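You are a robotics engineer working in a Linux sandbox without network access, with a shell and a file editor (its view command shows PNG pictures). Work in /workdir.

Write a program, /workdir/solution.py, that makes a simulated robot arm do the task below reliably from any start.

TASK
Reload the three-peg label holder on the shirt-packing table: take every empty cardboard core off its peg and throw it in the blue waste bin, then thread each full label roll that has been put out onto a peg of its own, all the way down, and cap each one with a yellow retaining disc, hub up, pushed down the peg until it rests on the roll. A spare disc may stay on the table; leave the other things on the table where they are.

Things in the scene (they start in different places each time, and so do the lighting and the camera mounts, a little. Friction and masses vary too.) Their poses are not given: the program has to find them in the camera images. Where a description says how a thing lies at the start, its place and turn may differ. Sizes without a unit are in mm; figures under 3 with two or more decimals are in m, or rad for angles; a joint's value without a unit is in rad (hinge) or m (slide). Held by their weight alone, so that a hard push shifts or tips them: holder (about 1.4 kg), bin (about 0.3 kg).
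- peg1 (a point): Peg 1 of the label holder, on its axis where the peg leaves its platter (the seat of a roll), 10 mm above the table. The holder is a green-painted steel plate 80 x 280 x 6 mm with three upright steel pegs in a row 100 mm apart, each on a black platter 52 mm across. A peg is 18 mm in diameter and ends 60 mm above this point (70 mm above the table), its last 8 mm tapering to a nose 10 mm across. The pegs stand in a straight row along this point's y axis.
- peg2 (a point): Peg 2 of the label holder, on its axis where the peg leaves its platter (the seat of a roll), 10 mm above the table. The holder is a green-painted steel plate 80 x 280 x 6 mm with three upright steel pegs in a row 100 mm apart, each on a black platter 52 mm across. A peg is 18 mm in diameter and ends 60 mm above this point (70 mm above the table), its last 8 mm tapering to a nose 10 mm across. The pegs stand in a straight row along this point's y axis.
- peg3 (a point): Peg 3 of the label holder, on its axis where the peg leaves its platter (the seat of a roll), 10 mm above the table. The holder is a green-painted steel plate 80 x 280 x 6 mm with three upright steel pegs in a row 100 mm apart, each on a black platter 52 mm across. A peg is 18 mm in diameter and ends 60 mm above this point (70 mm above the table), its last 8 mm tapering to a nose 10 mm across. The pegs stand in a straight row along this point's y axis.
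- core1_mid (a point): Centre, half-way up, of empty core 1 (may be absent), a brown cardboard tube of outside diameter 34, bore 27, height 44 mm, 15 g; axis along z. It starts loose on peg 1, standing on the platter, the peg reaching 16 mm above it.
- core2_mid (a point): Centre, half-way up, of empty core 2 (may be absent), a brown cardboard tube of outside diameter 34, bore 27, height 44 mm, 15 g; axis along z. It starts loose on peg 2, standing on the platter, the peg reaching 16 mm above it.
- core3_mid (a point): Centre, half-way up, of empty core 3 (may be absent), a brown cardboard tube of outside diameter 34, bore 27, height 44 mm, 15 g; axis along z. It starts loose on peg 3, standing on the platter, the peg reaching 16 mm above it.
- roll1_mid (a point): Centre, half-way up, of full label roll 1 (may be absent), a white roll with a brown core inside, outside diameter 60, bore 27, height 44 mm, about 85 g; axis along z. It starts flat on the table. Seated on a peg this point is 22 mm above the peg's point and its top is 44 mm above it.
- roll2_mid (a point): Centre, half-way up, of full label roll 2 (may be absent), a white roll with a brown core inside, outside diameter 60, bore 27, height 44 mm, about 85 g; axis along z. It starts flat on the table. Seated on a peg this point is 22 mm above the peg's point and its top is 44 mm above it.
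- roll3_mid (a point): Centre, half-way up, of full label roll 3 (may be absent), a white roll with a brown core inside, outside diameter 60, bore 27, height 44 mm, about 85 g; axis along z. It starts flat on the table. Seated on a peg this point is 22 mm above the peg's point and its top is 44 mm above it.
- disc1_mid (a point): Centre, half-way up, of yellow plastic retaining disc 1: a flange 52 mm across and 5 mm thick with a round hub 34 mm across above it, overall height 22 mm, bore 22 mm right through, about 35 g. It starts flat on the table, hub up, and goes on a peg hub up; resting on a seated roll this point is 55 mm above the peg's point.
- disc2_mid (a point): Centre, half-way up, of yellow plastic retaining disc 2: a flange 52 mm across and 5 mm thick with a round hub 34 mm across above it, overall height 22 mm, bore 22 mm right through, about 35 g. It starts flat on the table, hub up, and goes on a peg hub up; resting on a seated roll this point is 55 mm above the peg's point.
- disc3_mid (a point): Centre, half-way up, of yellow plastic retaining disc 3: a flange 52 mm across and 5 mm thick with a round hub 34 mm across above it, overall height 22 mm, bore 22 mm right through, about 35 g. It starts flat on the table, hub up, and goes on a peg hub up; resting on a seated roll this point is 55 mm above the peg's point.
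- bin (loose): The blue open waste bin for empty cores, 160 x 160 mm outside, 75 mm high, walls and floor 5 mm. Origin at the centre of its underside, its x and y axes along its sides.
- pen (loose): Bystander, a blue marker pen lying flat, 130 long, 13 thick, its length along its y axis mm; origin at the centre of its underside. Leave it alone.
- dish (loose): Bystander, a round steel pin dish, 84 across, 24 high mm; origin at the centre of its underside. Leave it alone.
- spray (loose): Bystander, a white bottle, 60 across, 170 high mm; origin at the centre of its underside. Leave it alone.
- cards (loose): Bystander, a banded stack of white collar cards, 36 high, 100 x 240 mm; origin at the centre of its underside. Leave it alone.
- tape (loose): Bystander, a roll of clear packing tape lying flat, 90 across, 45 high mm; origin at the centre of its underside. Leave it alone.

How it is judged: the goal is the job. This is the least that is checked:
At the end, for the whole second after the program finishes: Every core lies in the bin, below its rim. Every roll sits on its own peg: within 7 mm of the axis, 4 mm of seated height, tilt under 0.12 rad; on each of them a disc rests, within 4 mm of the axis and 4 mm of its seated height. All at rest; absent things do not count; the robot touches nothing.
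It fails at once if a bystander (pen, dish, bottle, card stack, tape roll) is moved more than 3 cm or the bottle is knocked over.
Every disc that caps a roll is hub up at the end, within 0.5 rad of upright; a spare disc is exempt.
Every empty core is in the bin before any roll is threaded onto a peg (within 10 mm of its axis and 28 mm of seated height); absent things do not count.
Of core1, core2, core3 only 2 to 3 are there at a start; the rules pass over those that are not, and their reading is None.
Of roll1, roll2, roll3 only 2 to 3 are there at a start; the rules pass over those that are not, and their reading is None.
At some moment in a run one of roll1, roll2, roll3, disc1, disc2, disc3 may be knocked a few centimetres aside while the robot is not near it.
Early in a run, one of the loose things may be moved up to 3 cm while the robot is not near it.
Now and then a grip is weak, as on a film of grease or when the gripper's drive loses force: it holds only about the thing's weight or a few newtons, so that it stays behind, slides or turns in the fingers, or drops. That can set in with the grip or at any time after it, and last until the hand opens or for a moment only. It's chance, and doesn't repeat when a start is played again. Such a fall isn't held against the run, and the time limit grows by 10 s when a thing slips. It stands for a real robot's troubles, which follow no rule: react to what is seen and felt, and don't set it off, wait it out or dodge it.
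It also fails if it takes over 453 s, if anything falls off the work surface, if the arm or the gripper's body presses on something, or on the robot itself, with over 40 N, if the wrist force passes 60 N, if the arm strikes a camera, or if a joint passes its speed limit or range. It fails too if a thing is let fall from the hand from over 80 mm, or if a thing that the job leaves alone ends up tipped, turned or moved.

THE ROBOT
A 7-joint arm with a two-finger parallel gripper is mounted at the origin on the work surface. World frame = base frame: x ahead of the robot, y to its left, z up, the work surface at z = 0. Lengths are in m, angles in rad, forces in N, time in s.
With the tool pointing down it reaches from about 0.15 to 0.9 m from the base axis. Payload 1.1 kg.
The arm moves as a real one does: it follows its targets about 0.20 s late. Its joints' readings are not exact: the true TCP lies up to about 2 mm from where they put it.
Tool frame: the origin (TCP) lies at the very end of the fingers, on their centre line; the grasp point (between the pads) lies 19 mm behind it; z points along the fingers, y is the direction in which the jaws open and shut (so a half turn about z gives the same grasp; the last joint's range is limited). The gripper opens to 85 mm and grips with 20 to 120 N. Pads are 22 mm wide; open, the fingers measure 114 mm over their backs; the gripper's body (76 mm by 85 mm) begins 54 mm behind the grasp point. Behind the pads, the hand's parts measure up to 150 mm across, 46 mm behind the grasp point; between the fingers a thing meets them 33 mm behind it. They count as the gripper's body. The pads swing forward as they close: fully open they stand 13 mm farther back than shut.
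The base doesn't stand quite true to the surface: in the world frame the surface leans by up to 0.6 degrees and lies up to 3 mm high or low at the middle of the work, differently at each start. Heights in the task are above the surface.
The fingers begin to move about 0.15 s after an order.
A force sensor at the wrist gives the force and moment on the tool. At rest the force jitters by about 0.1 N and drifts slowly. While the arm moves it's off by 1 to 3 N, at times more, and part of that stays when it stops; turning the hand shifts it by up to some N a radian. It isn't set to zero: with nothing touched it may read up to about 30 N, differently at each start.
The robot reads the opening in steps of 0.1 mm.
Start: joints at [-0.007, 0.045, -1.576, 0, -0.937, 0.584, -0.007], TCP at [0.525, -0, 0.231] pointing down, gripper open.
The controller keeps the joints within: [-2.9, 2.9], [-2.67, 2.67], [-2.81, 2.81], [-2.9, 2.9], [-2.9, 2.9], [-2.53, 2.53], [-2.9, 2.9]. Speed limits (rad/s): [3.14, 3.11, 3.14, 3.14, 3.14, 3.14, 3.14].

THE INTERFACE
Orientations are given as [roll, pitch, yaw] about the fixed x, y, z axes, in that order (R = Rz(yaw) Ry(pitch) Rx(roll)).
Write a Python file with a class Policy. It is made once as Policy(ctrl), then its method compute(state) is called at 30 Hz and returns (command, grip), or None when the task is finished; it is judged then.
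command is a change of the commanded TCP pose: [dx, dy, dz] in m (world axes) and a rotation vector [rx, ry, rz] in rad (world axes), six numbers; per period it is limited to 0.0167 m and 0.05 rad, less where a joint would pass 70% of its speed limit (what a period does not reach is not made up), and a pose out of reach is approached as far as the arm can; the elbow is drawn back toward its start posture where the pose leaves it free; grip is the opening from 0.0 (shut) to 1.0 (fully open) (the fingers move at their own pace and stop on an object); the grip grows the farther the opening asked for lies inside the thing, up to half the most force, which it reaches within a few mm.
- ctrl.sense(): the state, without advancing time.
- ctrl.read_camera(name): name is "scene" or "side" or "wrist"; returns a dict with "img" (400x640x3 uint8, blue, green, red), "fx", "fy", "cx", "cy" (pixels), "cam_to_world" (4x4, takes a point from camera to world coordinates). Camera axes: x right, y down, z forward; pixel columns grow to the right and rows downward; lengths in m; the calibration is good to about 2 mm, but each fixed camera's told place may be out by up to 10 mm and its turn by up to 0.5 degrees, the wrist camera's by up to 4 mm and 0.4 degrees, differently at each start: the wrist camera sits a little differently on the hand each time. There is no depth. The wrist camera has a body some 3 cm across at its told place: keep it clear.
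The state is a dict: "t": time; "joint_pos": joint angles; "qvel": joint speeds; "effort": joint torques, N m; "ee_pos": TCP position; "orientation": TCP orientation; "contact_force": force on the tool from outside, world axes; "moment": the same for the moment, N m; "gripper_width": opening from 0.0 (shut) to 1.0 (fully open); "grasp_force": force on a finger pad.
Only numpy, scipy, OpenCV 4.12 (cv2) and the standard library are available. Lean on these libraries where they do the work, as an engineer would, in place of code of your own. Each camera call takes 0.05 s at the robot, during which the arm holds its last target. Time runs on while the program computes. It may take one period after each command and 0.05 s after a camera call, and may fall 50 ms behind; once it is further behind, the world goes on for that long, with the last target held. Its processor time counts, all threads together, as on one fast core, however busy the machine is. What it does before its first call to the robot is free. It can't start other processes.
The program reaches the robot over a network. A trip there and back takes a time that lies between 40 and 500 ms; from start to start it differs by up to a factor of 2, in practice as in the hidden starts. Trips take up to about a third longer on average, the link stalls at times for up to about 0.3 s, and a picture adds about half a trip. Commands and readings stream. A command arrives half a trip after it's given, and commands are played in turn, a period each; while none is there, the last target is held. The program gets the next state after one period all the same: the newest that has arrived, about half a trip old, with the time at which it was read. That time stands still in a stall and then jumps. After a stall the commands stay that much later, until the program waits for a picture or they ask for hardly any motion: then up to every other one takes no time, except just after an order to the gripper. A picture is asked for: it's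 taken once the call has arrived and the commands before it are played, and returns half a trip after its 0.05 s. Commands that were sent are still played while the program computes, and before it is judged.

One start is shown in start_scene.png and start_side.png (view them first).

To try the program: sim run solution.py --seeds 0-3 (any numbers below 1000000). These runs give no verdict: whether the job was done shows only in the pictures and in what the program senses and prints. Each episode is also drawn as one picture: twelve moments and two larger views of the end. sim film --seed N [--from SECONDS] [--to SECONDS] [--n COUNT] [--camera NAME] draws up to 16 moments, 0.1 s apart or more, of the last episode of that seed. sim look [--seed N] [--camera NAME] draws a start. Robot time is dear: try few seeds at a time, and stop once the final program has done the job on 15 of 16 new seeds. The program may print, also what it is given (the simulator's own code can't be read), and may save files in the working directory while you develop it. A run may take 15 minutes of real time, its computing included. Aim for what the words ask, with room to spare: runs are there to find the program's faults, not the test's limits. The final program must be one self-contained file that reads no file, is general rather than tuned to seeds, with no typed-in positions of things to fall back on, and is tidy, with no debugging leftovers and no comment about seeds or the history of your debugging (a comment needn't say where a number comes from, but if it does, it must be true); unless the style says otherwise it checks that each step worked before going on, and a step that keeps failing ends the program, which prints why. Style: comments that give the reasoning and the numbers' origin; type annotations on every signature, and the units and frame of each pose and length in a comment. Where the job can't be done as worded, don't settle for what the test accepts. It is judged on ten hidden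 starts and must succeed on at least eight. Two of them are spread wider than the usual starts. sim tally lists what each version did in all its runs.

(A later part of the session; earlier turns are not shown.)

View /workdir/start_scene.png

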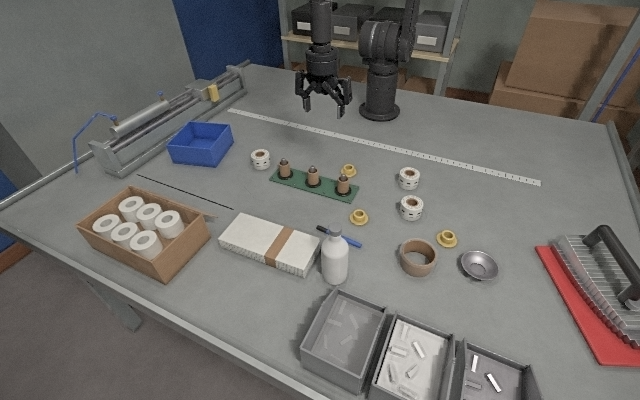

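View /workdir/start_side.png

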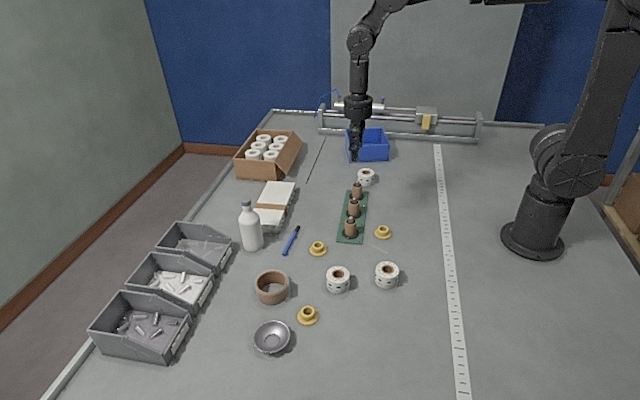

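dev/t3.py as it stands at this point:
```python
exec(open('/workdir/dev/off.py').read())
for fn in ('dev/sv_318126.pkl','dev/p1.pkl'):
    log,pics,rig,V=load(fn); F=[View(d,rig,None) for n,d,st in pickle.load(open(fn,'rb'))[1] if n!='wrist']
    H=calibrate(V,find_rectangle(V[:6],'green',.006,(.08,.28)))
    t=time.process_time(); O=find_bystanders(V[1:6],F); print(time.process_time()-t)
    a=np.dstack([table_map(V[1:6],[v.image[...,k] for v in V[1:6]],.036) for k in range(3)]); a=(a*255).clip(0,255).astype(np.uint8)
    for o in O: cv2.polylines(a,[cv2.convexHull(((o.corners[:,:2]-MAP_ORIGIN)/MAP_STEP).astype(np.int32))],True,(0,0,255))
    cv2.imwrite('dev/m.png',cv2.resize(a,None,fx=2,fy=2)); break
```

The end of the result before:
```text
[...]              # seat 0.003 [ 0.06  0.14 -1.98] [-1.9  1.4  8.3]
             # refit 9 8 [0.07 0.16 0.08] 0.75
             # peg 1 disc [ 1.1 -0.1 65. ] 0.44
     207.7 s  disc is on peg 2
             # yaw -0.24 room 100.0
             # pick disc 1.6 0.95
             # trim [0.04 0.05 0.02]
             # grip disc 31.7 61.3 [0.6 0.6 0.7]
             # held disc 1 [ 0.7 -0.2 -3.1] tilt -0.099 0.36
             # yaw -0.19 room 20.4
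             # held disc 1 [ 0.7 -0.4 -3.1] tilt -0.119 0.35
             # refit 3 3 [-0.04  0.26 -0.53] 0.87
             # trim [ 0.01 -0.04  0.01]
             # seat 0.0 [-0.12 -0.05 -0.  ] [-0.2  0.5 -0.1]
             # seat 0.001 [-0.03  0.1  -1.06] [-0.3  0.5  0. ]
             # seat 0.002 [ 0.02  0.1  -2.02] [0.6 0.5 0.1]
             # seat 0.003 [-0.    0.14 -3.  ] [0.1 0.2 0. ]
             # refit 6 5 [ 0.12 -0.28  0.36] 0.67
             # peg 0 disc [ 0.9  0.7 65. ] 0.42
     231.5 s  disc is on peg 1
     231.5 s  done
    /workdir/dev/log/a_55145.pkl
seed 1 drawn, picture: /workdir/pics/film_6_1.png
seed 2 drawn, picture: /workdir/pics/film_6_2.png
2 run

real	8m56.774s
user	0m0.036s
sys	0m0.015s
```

```bash
cd /workdir; cat > dev/an.py <<'E'
import pickle,sys,numpy as np,cv2
np.set_printoptions(precision=1,suppress=True,linewidth=170)
L,P,_=pickle.load(open(sys.argv[1],'rb')); L=L[1:]
F=np.array([s['contact_force'] for s,_,_ in L]); T=np.array([s['t'] for s,_,_ in L]); F-=np.median(F,0); n=np.linalg.norm(F,axis=1)
print(len(P),'pictures')
if len(sys.argv)==2:
    i=0
    while i<len(n):
        if n[i]>11:
            j=i
            while j<len(n) and n[j]>7: j+=1
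            k=i+np.argmax(n[i:j]); s=L[k][0]; print(round(T[i],1),round(T[j-1],1),F[k],'z',round(s['ee_pos'][2]*1e3,1),'w',round(s['gripper_width']*85,1),round(s['grasp_force'],1)); i=j
        i+=1
else:
    for k in np.flatnonzero((T>float(sys.argv[2]))&(T<float(sys.argv[3])))[::int(sys.argv[4])]:
        s,sent,o=L[k]; print(round(T[k],2),s['ee_pos']*1e3,sent[:3,3]*1e3,F[k],'w',round(s['gripper_width']*85,1),round(o*1e3,1),'gf',round(s['grasp_force'],1))
E
cat > dev/sheet.py <<'E'
import pickle,sys,numpy as np,cv2
L,P,_=pickle.load(open(sys.argv[1],'rb')); a,b=float(sys.argv[2]),float(sys.argv[3])
ims=[]
for n,d,s in P:
    if a<=s['t']<=b and (n=='wrist' or len(sys.argv)>4):
        im=d['img'].copy(); cv2.putText(im,'%.1f'%s['t'],(5,25),0,.8,(0,255,255),2); ims.append(im)
c=3 if len(ims)>4 else 2
while len(ims)%c: ims.append(ims[0]*0)
cv2.imwrite('/workdir/dev/m.png',np.vstack([np.hstack(ims[i:i+c]) for i in range(0,len(ims),c)]))
E
for f in dev/log/a_*; do python3 dev/an.py $f; done; python3 dev/an.py dev/log/a_25805.pkl 138 142 2;  python3 dev/an.py dev/log/a_55145.pkl 40 46 3; python3 dev/sheet.py dev/log/a_25805.pkl 100 152
```

View /workdir/dev/m.png

View /workdir/pics/film_6_2.png

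```text
48 pictures
26.2 27.6 [-2.6  0.8 18.9] z 29.9 w 31.9 57.7
38.3 39.5 [-1.6  0.5 18.3] z 28.9 w 31.5 57.8
69.5 70.7 [-5.8  0.6 35.7] z 14.3 w 58.0 56.2
87.0 88.2 [-2.6 -1.7 24.5] z 13.2 w 57.0 64.9
104.5 105.7 [-2.  -1.6 31.9] z 13.0 w 58.5 59.3
123.2 124.4 [-2.2  1.  28.7] z 6.5 w 31.8 57.0
139.9 141.3 [-8.5 -3.2 64.1] z 5.5 w 32.3 60.3
149.2 149.7 [-2.2  0.6 11.5] z 58.8 w 31.1 70.7
156.3 157.6 [ 2.1 -8.4 58.6] z 5.1 w 34.7 35.1
59 pictures
28.6 28.8 [-1.5  1.1 17.5] z 28.6 w 31.6 57.9
42.0 42.1 [-2.9 -0.3 17.9] z 28.8 w 31.8 57.8
75.7 77.3 [-1.1  0.1 13.5] z 28.9 w 31.0 58.4
110.6 112.2 [-6.9  2.  36.1] z 13.9 w 57.8 56.0
129.5 131.1 [-3.9 -0.6 33.7] z 14.1 w 57.5 56.6
140.8 141.5 [-3.7 -1.5 13. ] z 24.0 w 57.1 65.2
149.1 150.9 [-6.1  0.7 37.3] z 14.1 w 58.1 55.8
160.6 161.4 [-3.5  1.5 12.9] z 23.4 w 57.8 65.2
170.5 172.1 [-0.5 -0.7 18.3] z 6.3 w 31.4 58.3
192.2 193.8 [-1.9 -1.7 24. ] z 6.3 w 31.6 57.4
215.0 216.6 [-0.5 -4.4 30.4] z 6.9 w 31.7 62.6
48 pictures
138.03 [374.  220.  107.6] [373.9 216.9  90.6] [ 0.2 -0.3  0.4] w 50.0 50.0 gf 0.0
138.05 [374.  220.  107.6] [373.9 216.9  82.4] [ 0.3 -0.4  0.3] w 50.0 50.0 gf 0.0
138.12 [374.  220.  107.7] [373.9 216.8  73.3] [ 0.1 -0.1  0.8] w 50.0 50.0 gf 0.0
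138.24 [374.5 219.3 107.6] [374.  216.8  63.6] [0.1 0.7 0.5] w 50.0 50.0 gf 0.0
138.28 [374.7 219.  107.3] [374.  216.7  53.6] [0.4 0.2 1.4] w 50.0 50.0 gf 0.0
138.29 [374.7 219.  107.2] [374.  216.7  43.8] [0.2 0.1 1.3] w 50.0 50.0 gf 0.0
138.36 [374.9 218.5 105.1] [374.1 216.7  34.3] [-0.   0.1  1.3] w 50.0 50.0 gf 0.0
138.52 [374.7 217.6  90.9] [374.1 216.6  25.6] [0.1 0.  0.6] w 50.0 50.0 gf 0.0
138.58 [374.4 217.2  82.3] [374.1 216.6  18. ] [1.3 0.  1.2] w 50.0 50.0 gf 0.0
138.65 [374.2 216.9  73.1] [374.1 216.6  11.8] [-0.5 -0.5  0. ] w 50.0 50.0 gf 0.0
138.66 [374.1 217.   71.9] [374.1 216.6   7.3] [ 0.  -0.2 -0.5] w 50.0 50.0 gf 0.0
138.72 [374.  216.7  62.2] [374.1 216.6   5. ] [-1.   0.7 -0.8] w 50.0 50.0 gf 0.0
138.85 [373.9 216.6  44.1] [374.1 216.6   4.6] [ 0.3 -1.  -1.1] w 50.0 50.0 gf 0.0
138.92 [373.8 216.5  34.9] [374.1 216.6   4.6] [ 1.   0.5 -1.1] w 50.0 50.0 gf 0.0
138.97 [373.8 216.4  28.5] [374.1 216.6   4.6] [ 0.6 -0.5  0.2] w 50.0 50.0 gf 0.0
138.97 [373.8 216.4  28.5] [374.1 216.6   4.6] [ 0.6 -0.5  0.2] w 50.0 50.0 gf 0.0
138.97 [373.8 216.4  28.5] [374.1 216.6   4.6] [ 0.6 -0.5  0.2] w 50.0 50.0 gf 0.0
139.08 [373.6 216.3  16.2] [374.1 216.6   4.6] [-0.2 -1.4  0.1] w 50.0 50.0 gf 0.0
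139.22 [373.6 216.3   7.8] [374.1 216.6   4.6] [ 0.3 -0.3 -1.3] w 50.0 50.0 gf 0.0
139.32 [373.9 216.5   6. ] [374.1 216.6   4.6] [ 0.6 -0.1 -0.1] w 50.0 50.0 gf 0.0
139.38 [374.1 216.6   5.5] [374.1 216.6   4.6] [-0.  -0.1  0.4] w 50.0 29.0 gf 0.0
139.44 [374.3 216.7   5.4] [374.1 216.6   4.6] [ 0.2 -0.1  0.4] w 50.0 29.0 gf 0.0
139.51 [374.3 216.7   5.3] [374.1 216.6   4.6] [ 0.2 -0.   0.9] w 50.0 29.0 gf 0.0
139.57 [374.3 216.7   5.1] [374.1 216.6   4.6] [-0.   0.   0.6] w 50.0 29.0 gf 0.0
139.63 [374.3 216.7   5. ] [374.1 216.6   4.6] [0.2 0.2 0.4] w 50.0 29.0 gf 0.0
139.65 [374.2 216.7   5. ] [374.1 216.6   4.6] [0.2 0.2 0.3] w 50.0 29.0 gf 0.0
139.72 [374.2 216.7   4.9] [374.1 216.6   4.6] [0.  0.2 0.3] w 50.0 29.0 gf 0.0
139.83 [374.1 216.6   4.8] [374.1 216.6   4.6] [0.4 0.1 0.2] w 44.2 29.0 gf 0.0
139.88 [374.5 216.9   5.1] [374.1 216.6   4.6] [-3.   2.5 30.4] w 37.0 29.0 gf 20.6
139.95 [375.3 216.6   5.8] [374.1 216.6   4.6] [-8.1 -1.7 37.4] w 31.4 29.0 gf 75.3
140.0 [375.3 216.7   5.8] [374.1 216.6   4.6] [-5.2 -1.6 34.6] w 31.4 29.0 gf 74.9
140.06 [375.4 216.7   5.8] [374.1 216.6   4.6] [-5.  -1.4 34.4] w 31.4 29.0 gf 74.9
140.13 [375.4 216.6   5.8] [374.1 216.6   4.6] [-4.8 -1.5 34.4] w 31.4 29.0 gf 74.9
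140.75 [375.4 216.6   5.8] [374.1 216.6   5.2] [-4.9 -1.3 34.2] w 31.4 29.0 gf 74.9
140.82 [375.3 216.7   5.8] [374.1 216.6   9.7] [-5.  -1.2 34.1] w 31.4 29.0 gf 74.9
140.86 [375.4 216.7   5.8] [374.1 216.6  17.8] [-4.8 -1.2 34.2] w 31.4 29.0 gf 74.9
140.91 [375.4 216.6   5.8] [374.1 216.6  28.5] [-4.8 -1.2 34.3] w 31.4 29.0 gf 74.9
140.98 [375.3 216.7   5.8] [374.  216.7  40.8] [-4.8 -1.5 34.3] w 31.4 29.0 gf 74.9
141.05 [375.3 216.6   5.8] [374.  216.7  53.9] [-4.9 -1.4 34.4] w 31.4 29.0 gf 74.9
141.13 [375.4 216.7   5.8] [374.  216.8  66.8] [-4.9 -1.4 34.3] w 31.4 29.0 gf 74.9
141.2 [375.4 216.6   5.8] [373.9 216.8  78.4] [-4.9 -1.2 34.2] w 31.4 29.0 gf 74.8
141.26 [375.4 216.7   5.9] [373.9 216.9  87.9] [-1.2  0.2  7.9] w 31.1 29.0 gf 72.3
141.32 [375.  216.4   7.2] [373.9 216.9  94.3] [ 0.7 -0.  -0.4] w 31.1 29.0 gf 67.1
141.41 [371.1 214.2  13.1] [373.9 216.9  96.6] [ 0.1  0.  -0.7] w 31.1 29.0 gf 67.0
141.47 [370.8 213.9  21.5] [375.3 214.9  96.7] [-0.  -1.3 -0.2] w 31.1 29.0 gf 67.0
141.53 [372.3 214.7  33.9] [379.4 209.3  96.7] [-0.1  0.8 -0.3] w 31.1 29.0 gf 67.1
141.6 [373.9 215.6  47.6] [385.7 200.5  96.7] [0.6 1.7 0.2] w 31.1 29.0 gf 67.0
141.67 [374.8 216.1  60.8] [393.9 189.   96.8] [1.1 0.2 0.1] w 31.1 29.0 gf 67.0
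141.74 [375.4 216.4  74. ] [403.7 175.4  96.9] [-0.7 -0.5  1.6] w 31.1 29.0 gf 67.0
141.81 [375.6 216.5  83.5] [414.7 160.2  97. ] [ 0.9 -0.2 -0.2] w 31.1 29.0 gf 67.0
141.86 [375.7 216.5  88.7] [426.4 143.9  97.1] [ 0.6 -0.4  0.5] w 31.1 29.0 gf 67.0
141.93 [375.6 216.3  92.8] [438.6 126.9  97.2] [0.1 0.7 0.3] w 31.1 29.0 gf 67.0
141.99 [376.3 214.4  94.7] [451.  109.8  97.3] [-0.8  0.5 -0.4] w 31.1 29.0 gf 67.0
59 pictures
40.02 [616.  -43.6 108.6] [616.  -43.8  41.1] [-0.4 -0.2  0.4] w 50.0 50.0 gf 0.0
40.12 [616.  -43.6 108.6] [616.  -43.8  32. ] [-0.4 -0.3  0.2] w 50.0 50.0 gf 0.0
40.34 [618.4 -43.6 103.5] [616.  -43.8  28.6] [-0.  -0.4  0.4] w 50.0 50.0 gf 0.0
40.4 [618.6 -43.7  97.9] [616.  -43.8  28.6] [ 1.4 -0.4  0.1] w 50.0 50.0 gf 0.0
40.5 [617.3 -43.5  84.7] [616.  -43.8  28.6] [-1.7  0.5 -0.7] w 50.0 50.0 gf 0.0
40.64 [616.  -43.5  63.6] [616.  -43.8  28.6] [ 0.4  0.5 -0.4] w 50.0 50.0 gf 0.0
40.74 [615.7 -43.4  49.9] [616.  -43.8  28.6] [ 0.1 -0.1  1.5] w 50.0 50.0 gf 0.0
40.8 [615.5 -43.4  43.1] [616.  -43.8  28.6] [0.3 0.6 0.6] w 50.0 50.0 gf 0.0
40.9 [615.3 -43.4  34.4] [616.  -43.8  28.6] [ 0.6  0.1 -0.7] w 50.0 50.0 gf 0.0
40.94 [615.3 -43.4  32.2] [616.  -43.8  28.6] [ 0.1  0.  -0.9] w 50.0 50.0 gf 0.0
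41.03 [615.6 -43.4  30. ] [616.  -43.8  28.6] [-0.4 -0.5 -0.1] w 50.0 50.0 gf 0.0
41.12 [616.2 -43.5  29.5] [616.  -43.8  28.6] [ 0.1 -0.4  0.3] w 50.0 50.0 gf 0.0
41.22 [616.4 -43.5  29.4] [616.  -43.8  28.6] [-0.2 -0.4  0.6] w 50.0 29.0 gf 0.0
41.43 [616.2 -43.5  28.9] [616.  -43.8  28.6] [ 0.1 -0.5  0.3] w 50.0 29.0 gf 0.0
41.51 [616.1 -43.5  28.8] [616.  -43.8  28.6] [ 0.  -0.4  0.1] w 50.0 29.0 gf 0.0
41.6 [616.1 -43.5  28.7] [616.  -43.8  28.6] [ 0.  -0.3  0.1] w 50.0 29.0 gf 0.0
41.73 [616.1 -43.5  28.6] [616.  -43.8  28.6] [-0.1 -0.2  0.1] w 50.0 29.0 gf 0.0
41.83 [616.1 -43.5  28.6] [616.  -43.8  28.6] [-0.1 -0.5 -0. ] w 50.0 29.0 gf 0.0
41.92 [616.1 -43.5  28.6] [616.  -43.8  28.6] [-0.1 -0.3 -0.1] w 40.5 29.0 gf 0.0
42.02 [616.2 -43.5  28.8] [616.  -43.8  28.6] [-3.  -0.4 17. ] w 31.9 29.0 gf 57.9
42.12 [616.3 -43.5  28.8] [616.  -43.8  28.6] [-2.9 -0.3 17.9] w 31.8 29.0 gf 57.8
42.22 [616.  -43.4  28.3] [616.  -43.8  28.6] [ 0.  -0.4  0.4] w 32.0 29.0 gf 18.4
42.26 [616.  -43.4  28.3] [616.  -43.8  28.6] [-0.4 -0.6 -0.2] w 32.3 29.0 gf 6.3
42.35 [616.  -43.4  28.3] [616.  -43.8  28.6] [-0.1 -0.5  0.4] w 32.4 29.0 gf 1.9
42.45 [616.  -43.4  28.4] [616.  -43.8  28.6] [-0.2 -0.4  0.4] w 32.4 29.0 gf 1.8
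42.5 [616.  -43.4  28.3] [616.  -43.8  28.6] [-0.1 -0.4  0.3] w 32.4 29.0 gf 1.8
43.45 [615.9 -43.4  28.3] [616.  -43.8  33.5] [-0.2 -0.1  0.4] w 32.4 29.0 gf 1.8
43.55 [615.7 -43.4  28.3] [616.  -43.8  46.3] [-0.1 -0.5  0.5] w 32.4 29.0 gf 1.8
43.58 [615.7 -43.4  28.3] [615.9 -43.8  63.4] [-0.  -0.4  0.4] w 32.4 29.0 gf 1.8
43.68 [615.7 -43.4  28.3] [615.9 -43.8  81.7] [-0.2 -0.3  0.4] w 32.4 29.0 gf 1.8
43.8 [615.7 -43.4  28.3] [615.9 -43.8  97.8] [-0.1 -0.3  0.4] w 32.4 29.0 gf 1.8
43.8 [615.7 -43.4  28.3] [615.9 -43.8 108.3] [-0.1 -0.3  0.4] w 32.4 29.0 gf 1.8
43.98 [615.5 -43.4  28.3] [615.7 -44.4 110.6] [ 0.1 -0.7  0.3] w 32.4 29.0 gf 1.8
44.08 [614.2 -43.3  28.7] [612.8 -52.2 111.7] [ 0.5 -0.7 -0.9] w 32.4 29.0 gf 1.8
44.19 [613.3 -43.2  39.1] [606.9 -68.3 113.8] [-0.5 -1.  -0.3] w 32.4 29.0 gf 1.2
44.29 [616.  -43.4  51.3] [598.4 -91.2 116.8] [0.5 0.1 0.2] w 32.2 29.0 gf 1.4
44.42 [615.5 -43.4  68. ] [ 588.  -119.6  120.6] [-0.9  1.1  0.7] w 29.0 29.0 gf 0.0
44.52 [616.2 -43.4  84.1] [ 575.9 -152.1  124.9] [-0.7 -0.1  0. ] w 29.0 29.0 gf 0.0
44.66 [617.2 -43.5 102. ] [ 562.9 -187.3  129.5] [-0.3  0.1  0.4] w 29.0 29.0 gf 0.0
44.72 [617.2 -43.5 106.3] [ 549.4 -223.9  134.4] [0.7 0.1 0.4] w 29.0 29.0 gf 0.0
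44.78 [616.4 -44.4 108.6] [ 535.9 -260.5  139.2] [0.6 0.1 0.9] w 29.0 29.0 gf 0.0
44.88 [614.7 -50.9 111.8] [ 522.8 -295.8  143.8] [-1.1  1.5  0.4] w 29.0 29.0 gf 0.0
45.02 [607.6 -73.9 116.8] [ 510.8 -328.2  148.1] [-0.3 -0.6 -1.2] w 29.0 29.0 gf 0.0
45.15 [ 596.4 -103.8  120.9] [ 500.3 -356.6  151.9] [-1.   0.2  1.1] w 29.0 29.0 gf 0.0
45.25 [ 585.8 -133.4  124.8] [ 491.9 -379.5  154.9] [-2.9 -1.   0.6] w 29.0 29.0 gf 0.0
45.32 [ 577.3 -158.2  128.1] [ 485.9 -395.6  157. ] [-2.3  2.3 -1.3] w 29.0 29.0 gf 0.0
45.42 [ 564.7 -193.1  132.5] [ 483.  -403.4  158.1] [-0.1  0.3  0.8] w 29.0 29.0 gf 0.0
45.49 [ 554.3 -216.5  134.1] [ 482.8 -404.   158.1] [-2.2 -0.7 -2.6] w 29.0 29.0 gf 0.0
45.66 [ 531.2 -275.5  142.8] [ 482.8 -404.   158.1] [-0.6 -1.1  0.5] w 29.0 29.0 gf 0.0
45.72 [ 524.3 -295.6  146.7] [ 482.8 -404.   158.1] [ 0.2 -0.6  1.1] w 29.0 29.0 gf 0.0
45.82 [ 512.4 -327.2  151.5] [ 482.8 -404.   158.1] [-2.8  0.3  0.7] w 29.0 29.0 gf 0.0
45.94 [ 498.9 -360.3  155.7] [ 482.8 -404.   158.1] [-0.6 -0.1 -0.6] w 29.0 29.0 gf 0.0
```

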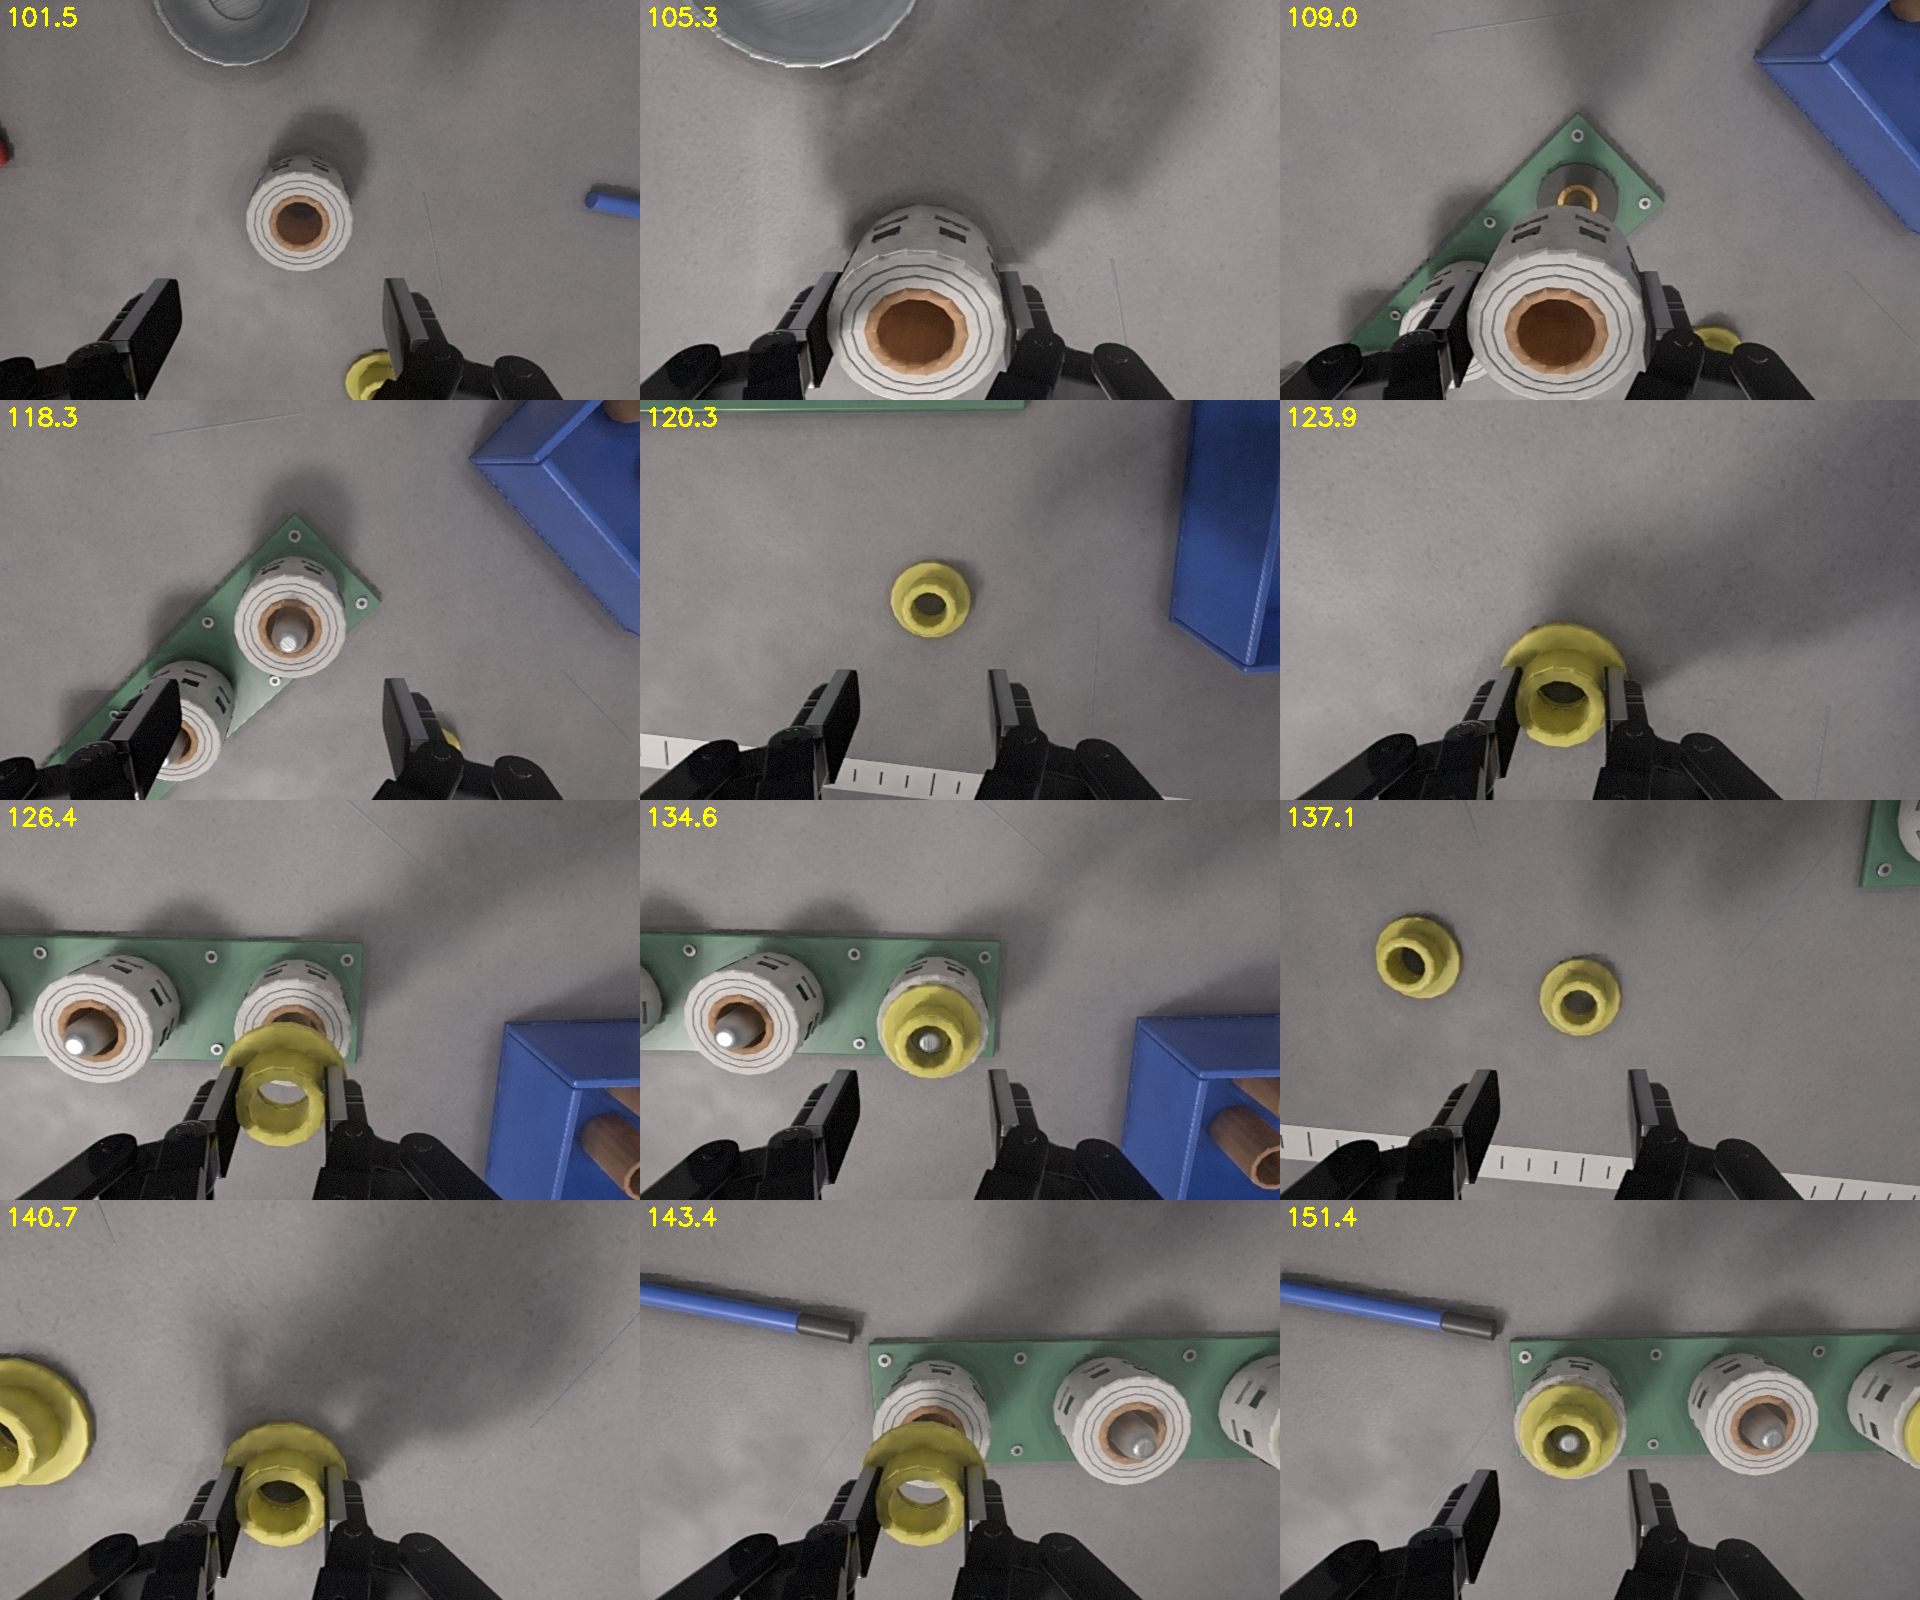

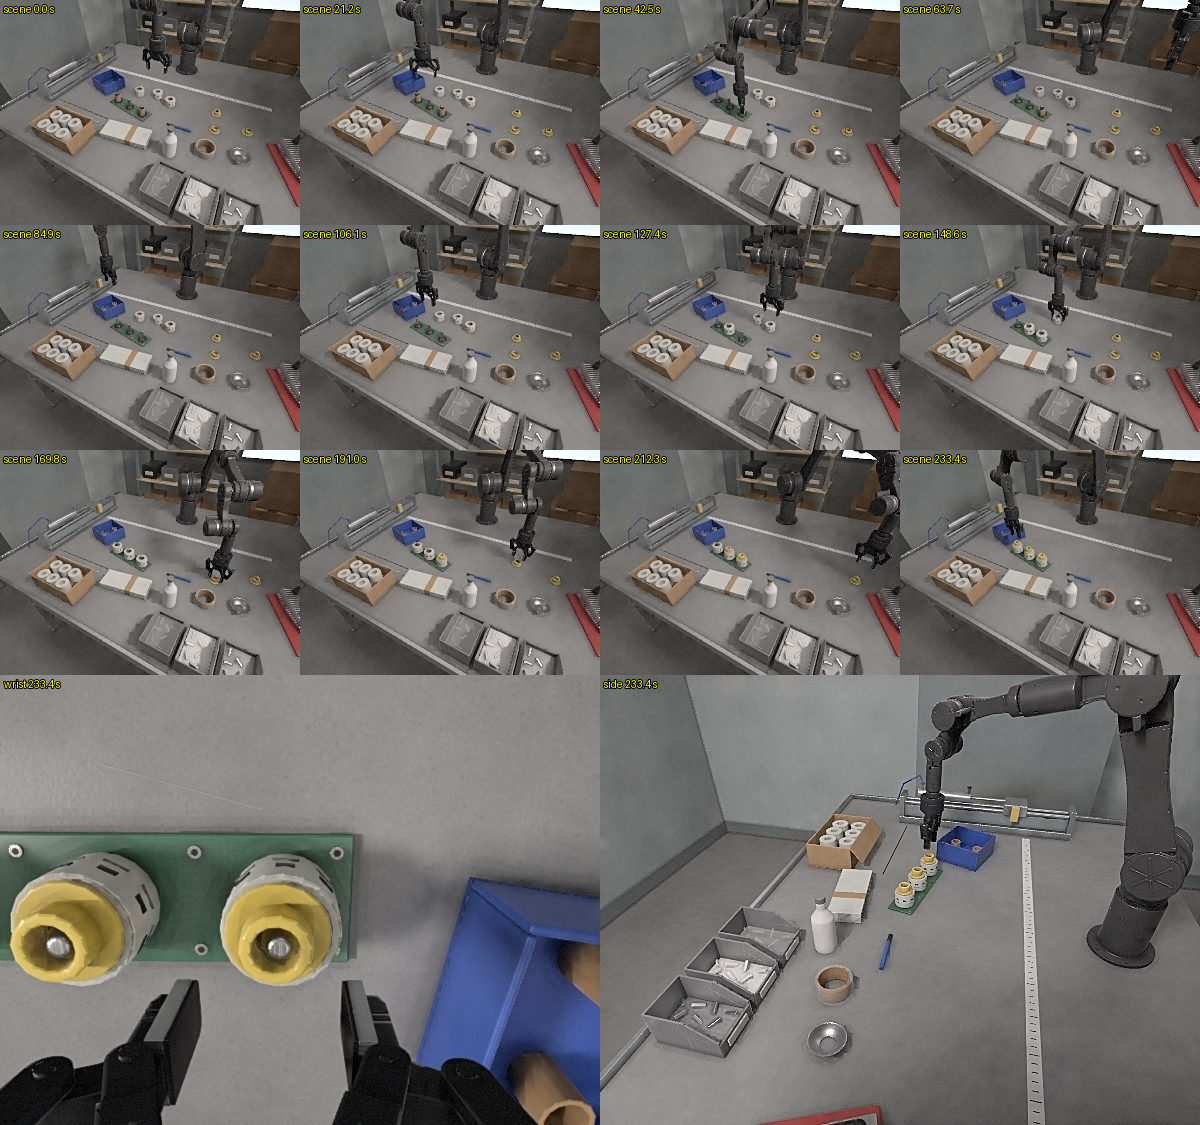

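```bash
cd /workdir; cat >> dev/off.py <<'E'
def load2(fn):
    log,pics,(m,t,H,B)=pickle.load(open(fn,'rb'))
    st=log[0][0]; T=pose(st['ee_pos'],Rotation.from_euler('xyz',st['orientation']).as_rotvec())
    rig=Rig(np.linalg.inv(T)@pics[0][1]['cam_to_world'],m,t)
    V=[]
    for n,d,st in pics:
        v=View(d,rig,st['gripper_width']*.085 if n=='wrist' else None); v.t=st['t']; v.st=st; V.append(v)
    return log,rig,V,H,B
E
cat > dev/t4.py <<'E'
exec(open('/workdir/dev/off.py').read())
import glob
ims=[];Q=[];X=[]
for fn in sorted(glob.glob('dev/log/a_*')):
    log,rig,V,H,B=load2(fn)
    Q+=[s['joint_pos'] for s,_,_ in log[::20]]; X+=[s['ee_pos'] for s,_,_ in log[::20]]
    W=[v for v in V[1:8] if v.on_wrist]; F=V[2:4]
    O=find_bystanders(W,F)
    a=np.dstack([table_map(W,[v.image[...,k] for v in W],.036) for k in range(3)]); a=(a*255).clip(0,255).astype(np.uint8)
    for o in O: cv2.polylines(a,[cv2.convexHull(((o.corners[:,:2]-MAP_ORIGIN)/MAP_STEP).astype(np.int32))],True,(0,0,255))
    ims+= [a,cv2.cvtColor((table_map(W,[v.mask('brown') for v in W],.036)*255).astype(np.uint8),cv2.COLOR_GRAY2BGR)]
    for v in V:
        if not v.on_wrist: continue
        if abs(v.tool[2,3]-.11)<.004 or v.tool[2,3]<.02 or (v.tool[2,3]>.3 and v.t<20):
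          for k in (ROLL,DISC):
            for o,s in v.outlines(k.colour):
                if s<.3 or not .75<span(v,o,k.half)/(.034 if k is ROLL else .05)<1.5: continue
                th=fit_upright(v,o,k,k.half)
                if th.misfit>3 or (gap(th.pos,v.tool[:3,3])>.02 and v.t>20) or gap(th.pos,H[:3,3])<.11 and k is DISC: continue
                p,m=fit_outline([(v,o)],k.parts,lambda d:pose(th.pos+d/1e3),3)
                ann=v.project(th.pos+np.r_[circle(.021,.022),circle(.026,.022)])
                print(round(v.t,1),k.name,'tcpz',round(v.tool[2,3],3),(th.pos[:2]*1e3).round(),'dz',round((p[2,3]-k.half)*1e3,1),round(th.misfit,2),round(m,2),'white',(np.percentile(v.sample(v.grey,ann),[20,50])/np.median(v.grey[:280])).round(2) if k is ROLL else '')
cv2.imwrite('dev/m.png',np.hstack(ims))
Q=np.array(Q);X=np.array(X); print(Q.min(0),Q.max(0))
a1=Q[:,1];a2=a1-Q[:,2];a3=a2-Q[:,4];a4=a3+Q[:,5]; r=np.hypot(X[:,0],X[:,1])
A=np.r_[np.c_[np.sin(a1),np.sin(a2),np.sin(a3),np.cos(a1),np.cos(a2),np.cos(a3),a1*0+1,a1*0],np.c_[np.cos(a1),np.cos(a2),np.cos(a3),-np.sin(a1),-np.sin(a2),-np.sin(a3),a1*0,a1*0+1]]
s=np.linalg.lstsq(A,np.r_[r,X[:,2]],rcond=None); print(s[0],s[1])
E
python3 dev/t4.py
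```

View /workdir/dev/m.png

```text
  # bottle [0.75  0.225 0.   ] 2.1622474 1.5371413 [0.525 0.035 0.   ]
3.2 roll tcpz 0.381 [419. -54.] dz -35.6 0.92 0.88 white [0.   1.44]
3.2 roll tcpz 0.381 [ 911. -376.] dz -129.1 1.94 1.73 white [0.58 0.9 ]
6.3 roll tcpz 0.381 [742.  22.] dz 152.0 1.24 0.75 white [0.78 1.1 ]
6.3 roll tcpz 0.381 [420. -55.] dz 2.8 0.14 0.12 white [1.42 1.47]
6.3 roll tcpz 0.381 [ 543. -170.] dz 31.9 1.09 0.49 white [0.49 0.65]
6.3 disc tcpz 0.381 [413. 164.] dz -6.9 0.11 0.09 white 
6.3 disc tcpz 0.381 [ 389. -177.] dz 5.9 0.26 0.22 white 
8.4 roll tcpz 0.382 [524. 400.] dz -2.5 0.1 0.09 white [1.26 1.3 ]
8.4 roll tcpz 0.382 [515. 289.] dz 6.7 0.18 0.1 white [1.27 1.33]
8.4 roll tcpz 0.382 [509.  29.] dz 29.0 0.98 0.22 white [0.46 0.58]
8.4 disc tcpz 0.382 [387. 323.] dz 17.0 0.16 0.08 white 
8.4 disc tcpz 0.382 [413. 161.] dz 5.3 0.23 0.19 white 
13.1 roll tcpz 0.384 [514.  57.] dz 14.7 0.38 0.35 white [0.   0.34]
13.1 roll tcpz 0.384 [515. 285.] dz -0.5 0.16 0.16 white [1.34 1.4 ]
13.1 roll tcpz 0.384 [525. 395.] dz -1.5 0.16 0.15 white [1.31 1.37]
13.1 disc tcpz 0.384 [413. 157.] dz 1.1 0.22 0.23 white 
13.1 disc tcpz 0.384 [388. 317.] dz 3.8 0.2 0.18 white 
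15.3 roll tcpz 0.382 [420. -59.] dz -4.0 0.18 0.16 white [1.37 1.41]
15.3 roll tcpz 0.382 [513.  37.] dz 75.1 2.35 1.62 white [0.44 0.52]
15.3 roll tcpz 0.382 [515. 287.] dz 6.2 0.21 0.11 white [1.26 1.32]
15.3 disc tcpz 0.382 [ 389. -181.] dz 1.3 0.24 0.24 white 
15.3 disc tcpz 0.382 [413. 159.] dz 6.0 0.25 0.18 white 
15.3 disc tcpz 0.382 [388. 319.] dz 3.0 0.13 0.12 white 
66.5 roll tcpz 0.11 [419. -57.] dz 1.7 0.28 0.2 white [1.23 1.32]
70.2 roll tcpz 0.015 [419. -57.] dz 3.3 1.32 0.36 white [0.97 1.3 ]
81.7 roll tcpz 0.109 [524. -68.] dz 11.1 1.63 0.21 white [1.24 1.4 ]
84.1 roll tcpz 0.11 [514. 286.] dz 2.4 0.35 0.18 white [1.16 1.29]
87.7 roll tcpz 0.015 [513. 287.] dz 3.6 1.48 0.36 white [0.92 1.34]
99.3 roll tcpz 0.109 [507.  25.] dz 11.8 1.73 0.19 white [1.06 1.24]
101.5 roll tcpz 0.111 [523. 396.] dz 1.2 0.23 0.18 white [1.15 1.32]
105.3 roll tcpz 0.016 [523. 396.] dz 2.9 1.19 0.34 white [1.03 1.34]
118.3 roll tcpz 0.109 [ 540. -167.] dz 9.7 1.43 0.21 white [1.12 1.32]
120.3 disc tcpz 0.111 [ 389. -178.] dz 4.7 0.72 0.26 white 
123.9 disc tcpz 0.007 [ 388. -178.] dz 2.2 0.97 0.43 white 
137.1 disc tcpz 0.11 [374. 217.] dz 5.8 0.92 0.28 white 
140.7 disc tcpz 0.008 [374. 217.] dz 3.5 1.45 0.45 white 
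153.6 disc tcpz 0.11 [388. 318.] dz 5.6 0.88 0.24 white 
157.1 disc tcpz 0.008 [387. 320.] dz 3.4 1.37 0.41 white 
  # bottle [0.78  0.195 0.   ] 2.6432061 1.4222476 [0.46 0.06 0.  ]
3.5 roll tcpz 0.383 [420. -40.] dz 0.4 0.11 0.11 white [0.   0.11]
3.5 roll tcpz 0.383 [613. -67.] dz 40.7 1.87 1.75 white [0.69 1.28]
3.5 roll tcpz 0.383 [ 449. -158.] dz -9.2 0.21 0.11 white [1.4  1.45]
3.5 roll tcpz 0.383 [ 916. -374.] dz 0.5 1.62 1.62 white [0.66 0.83]
7.3 roll tcpz 0.382 [457.  60.] dz -1.4 0.12 0.11 white [1.37 1.41]
7.3 roll tcpz 0.382 [421. -41.] dz -4.1 0.17 0.15 white [1.32 1.39]
7.3 roll tcpz 0.382 [614. -50.] dz 84.1 2.83 1.95 white [0.4 0.7]
7.3 roll tcpz 0.382 [ 449. -159.] dz 1.9 0.11 0.11 white [1.35 1.39]
7.3 roll tcpz 0.382 [ 576. -239.] dz 39.8 1.33 0.2 white [0.35 0.42]
9.6 roll tcpz 0.382 [457.  59.] dz 3.7 0.14 0.09 white [1.28 1.37]
9.6 roll tcpz 0.382 [421. -42.] dz 1.6 0.05 0.04 white [0. 0.]
9.6 roll tcpz 0.382 [612. -39.] dz 70.9 0.93 0.74 white [0.   0.34]
9.6 disc tcpz 0.382 [486. 500.] dz 1.7 0.22 0.22 white 
9.6 disc tcpz 0.382 [547. 349.] dz -3.9 0.26 0.25 white 
9.6 disc tcpz 0.382 [415. 330.] dz 4.8 0.15 0.13 white 
14.4 roll tcpz 0.382 [458.  56.] dz -10.3 0.2 0.08 white [0.53 1.18]
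14.4 disc tcpz 0.382 [416. 324.] dz 5.7 0.27 0.22 white 
14.4 disc tcpz 0.382 [548. 344.] dz 5.6 0.31 0.27 white 
14.4 disc tcpz 0.382 [487. 494.] dz 9.9 0.42 0.21 white 
16.7 roll tcpz 0.382 [ 576. -209.] dz 18.9 0.72 0.69 white [0.33 0.38]
16.7 roll tcpz 0.382 [ 449. -160.] dz -13.3 0.28 0.08 white [1.31 1.37]
16.7 roll tcpz 0.382 [ 596. -122.] dz -156.4 1.99 0.76 white [0.4 0.5]
16.7 roll tcpz 0.382 [422. -43.] dz -12.1 0.28 0.11 white [1.31 1.39]
16.7 roll tcpz 0.382 [458.  57.] dz -3.5 0.12 0.1 white [1.34 1.41]
16.7 disc tcpz 0.382 [416. 326.] dz -2.3 0.15 0.14 white 
107.3 roll tcpz 0.11 [ 448. -159.] dz 0.1 0.17 0.17 white [1.21 1.35]
111.6 roll tcpz 0.016 [ 448. -159.] dz 1.5 0.59 0.28 white [0.64 0.88]
123.6 roll tcpz 0.109 [ 592. -143.] dz 10.8 1.55 0.17 white [1.12 1.24]
126.1 roll tcpz 0.111 [457.  58.] dz 1.0 0.2 0.17 white [1.1 1.2]
130.4 roll tcpz 0.015 [456.  59.] dz 2.5 0.97 0.31 white [0.61 0.83]
143.5 roll tcpz 0.109 [614. -40.] dz 11.5 1.65 0.18 white [1.13 1.27]
145.7 roll tcpz 0.11 [421. -42.] dz -1.0 0.2 0.17 white [1.07 1.24]
150.3 roll tcpz 0.016 [420. -42.] dz 1.3 0.51 0.3 white [0.63 0.86]
163.5 roll tcpz 0.109 [ 574. -236.] dz 9.2 1.31 0.18 white [1.11 1.22]
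167.0 disc tcpz 0.11 [546. 345.] dz 6.3 0.96 0.37 white 
171.4 disc tcpz 0.007 [546. 347.] dz 3.3 1.43 0.61 white 
188.8 disc tcpz 0.11 [415. 326.] dz 5.6 0.86 0.37 white 
193.1 disc tcpz 0.007 [414. 327.] dz 2.7 1.2 0.57 white 
211.5 disc tcpz 0.11 [457. 528.] dz 6.2 0.95 0.35 white 
215.9 disc tcpz 0.008 [457. 529.] dz 3.7 1.49 0.48 white 
[-0.7432 -0.1046 -2.0678 -0.0069 -0.9774  0.2343 -1.8748] [ 0.8512  0.6258 -0.8147  0.003  -0.6763  1.0421  1.7662]
[ 0.3942  0.4372  0.1309  0.0003 -0.0031  0.0026  0.0007 -0.0333] [0.0003]
```

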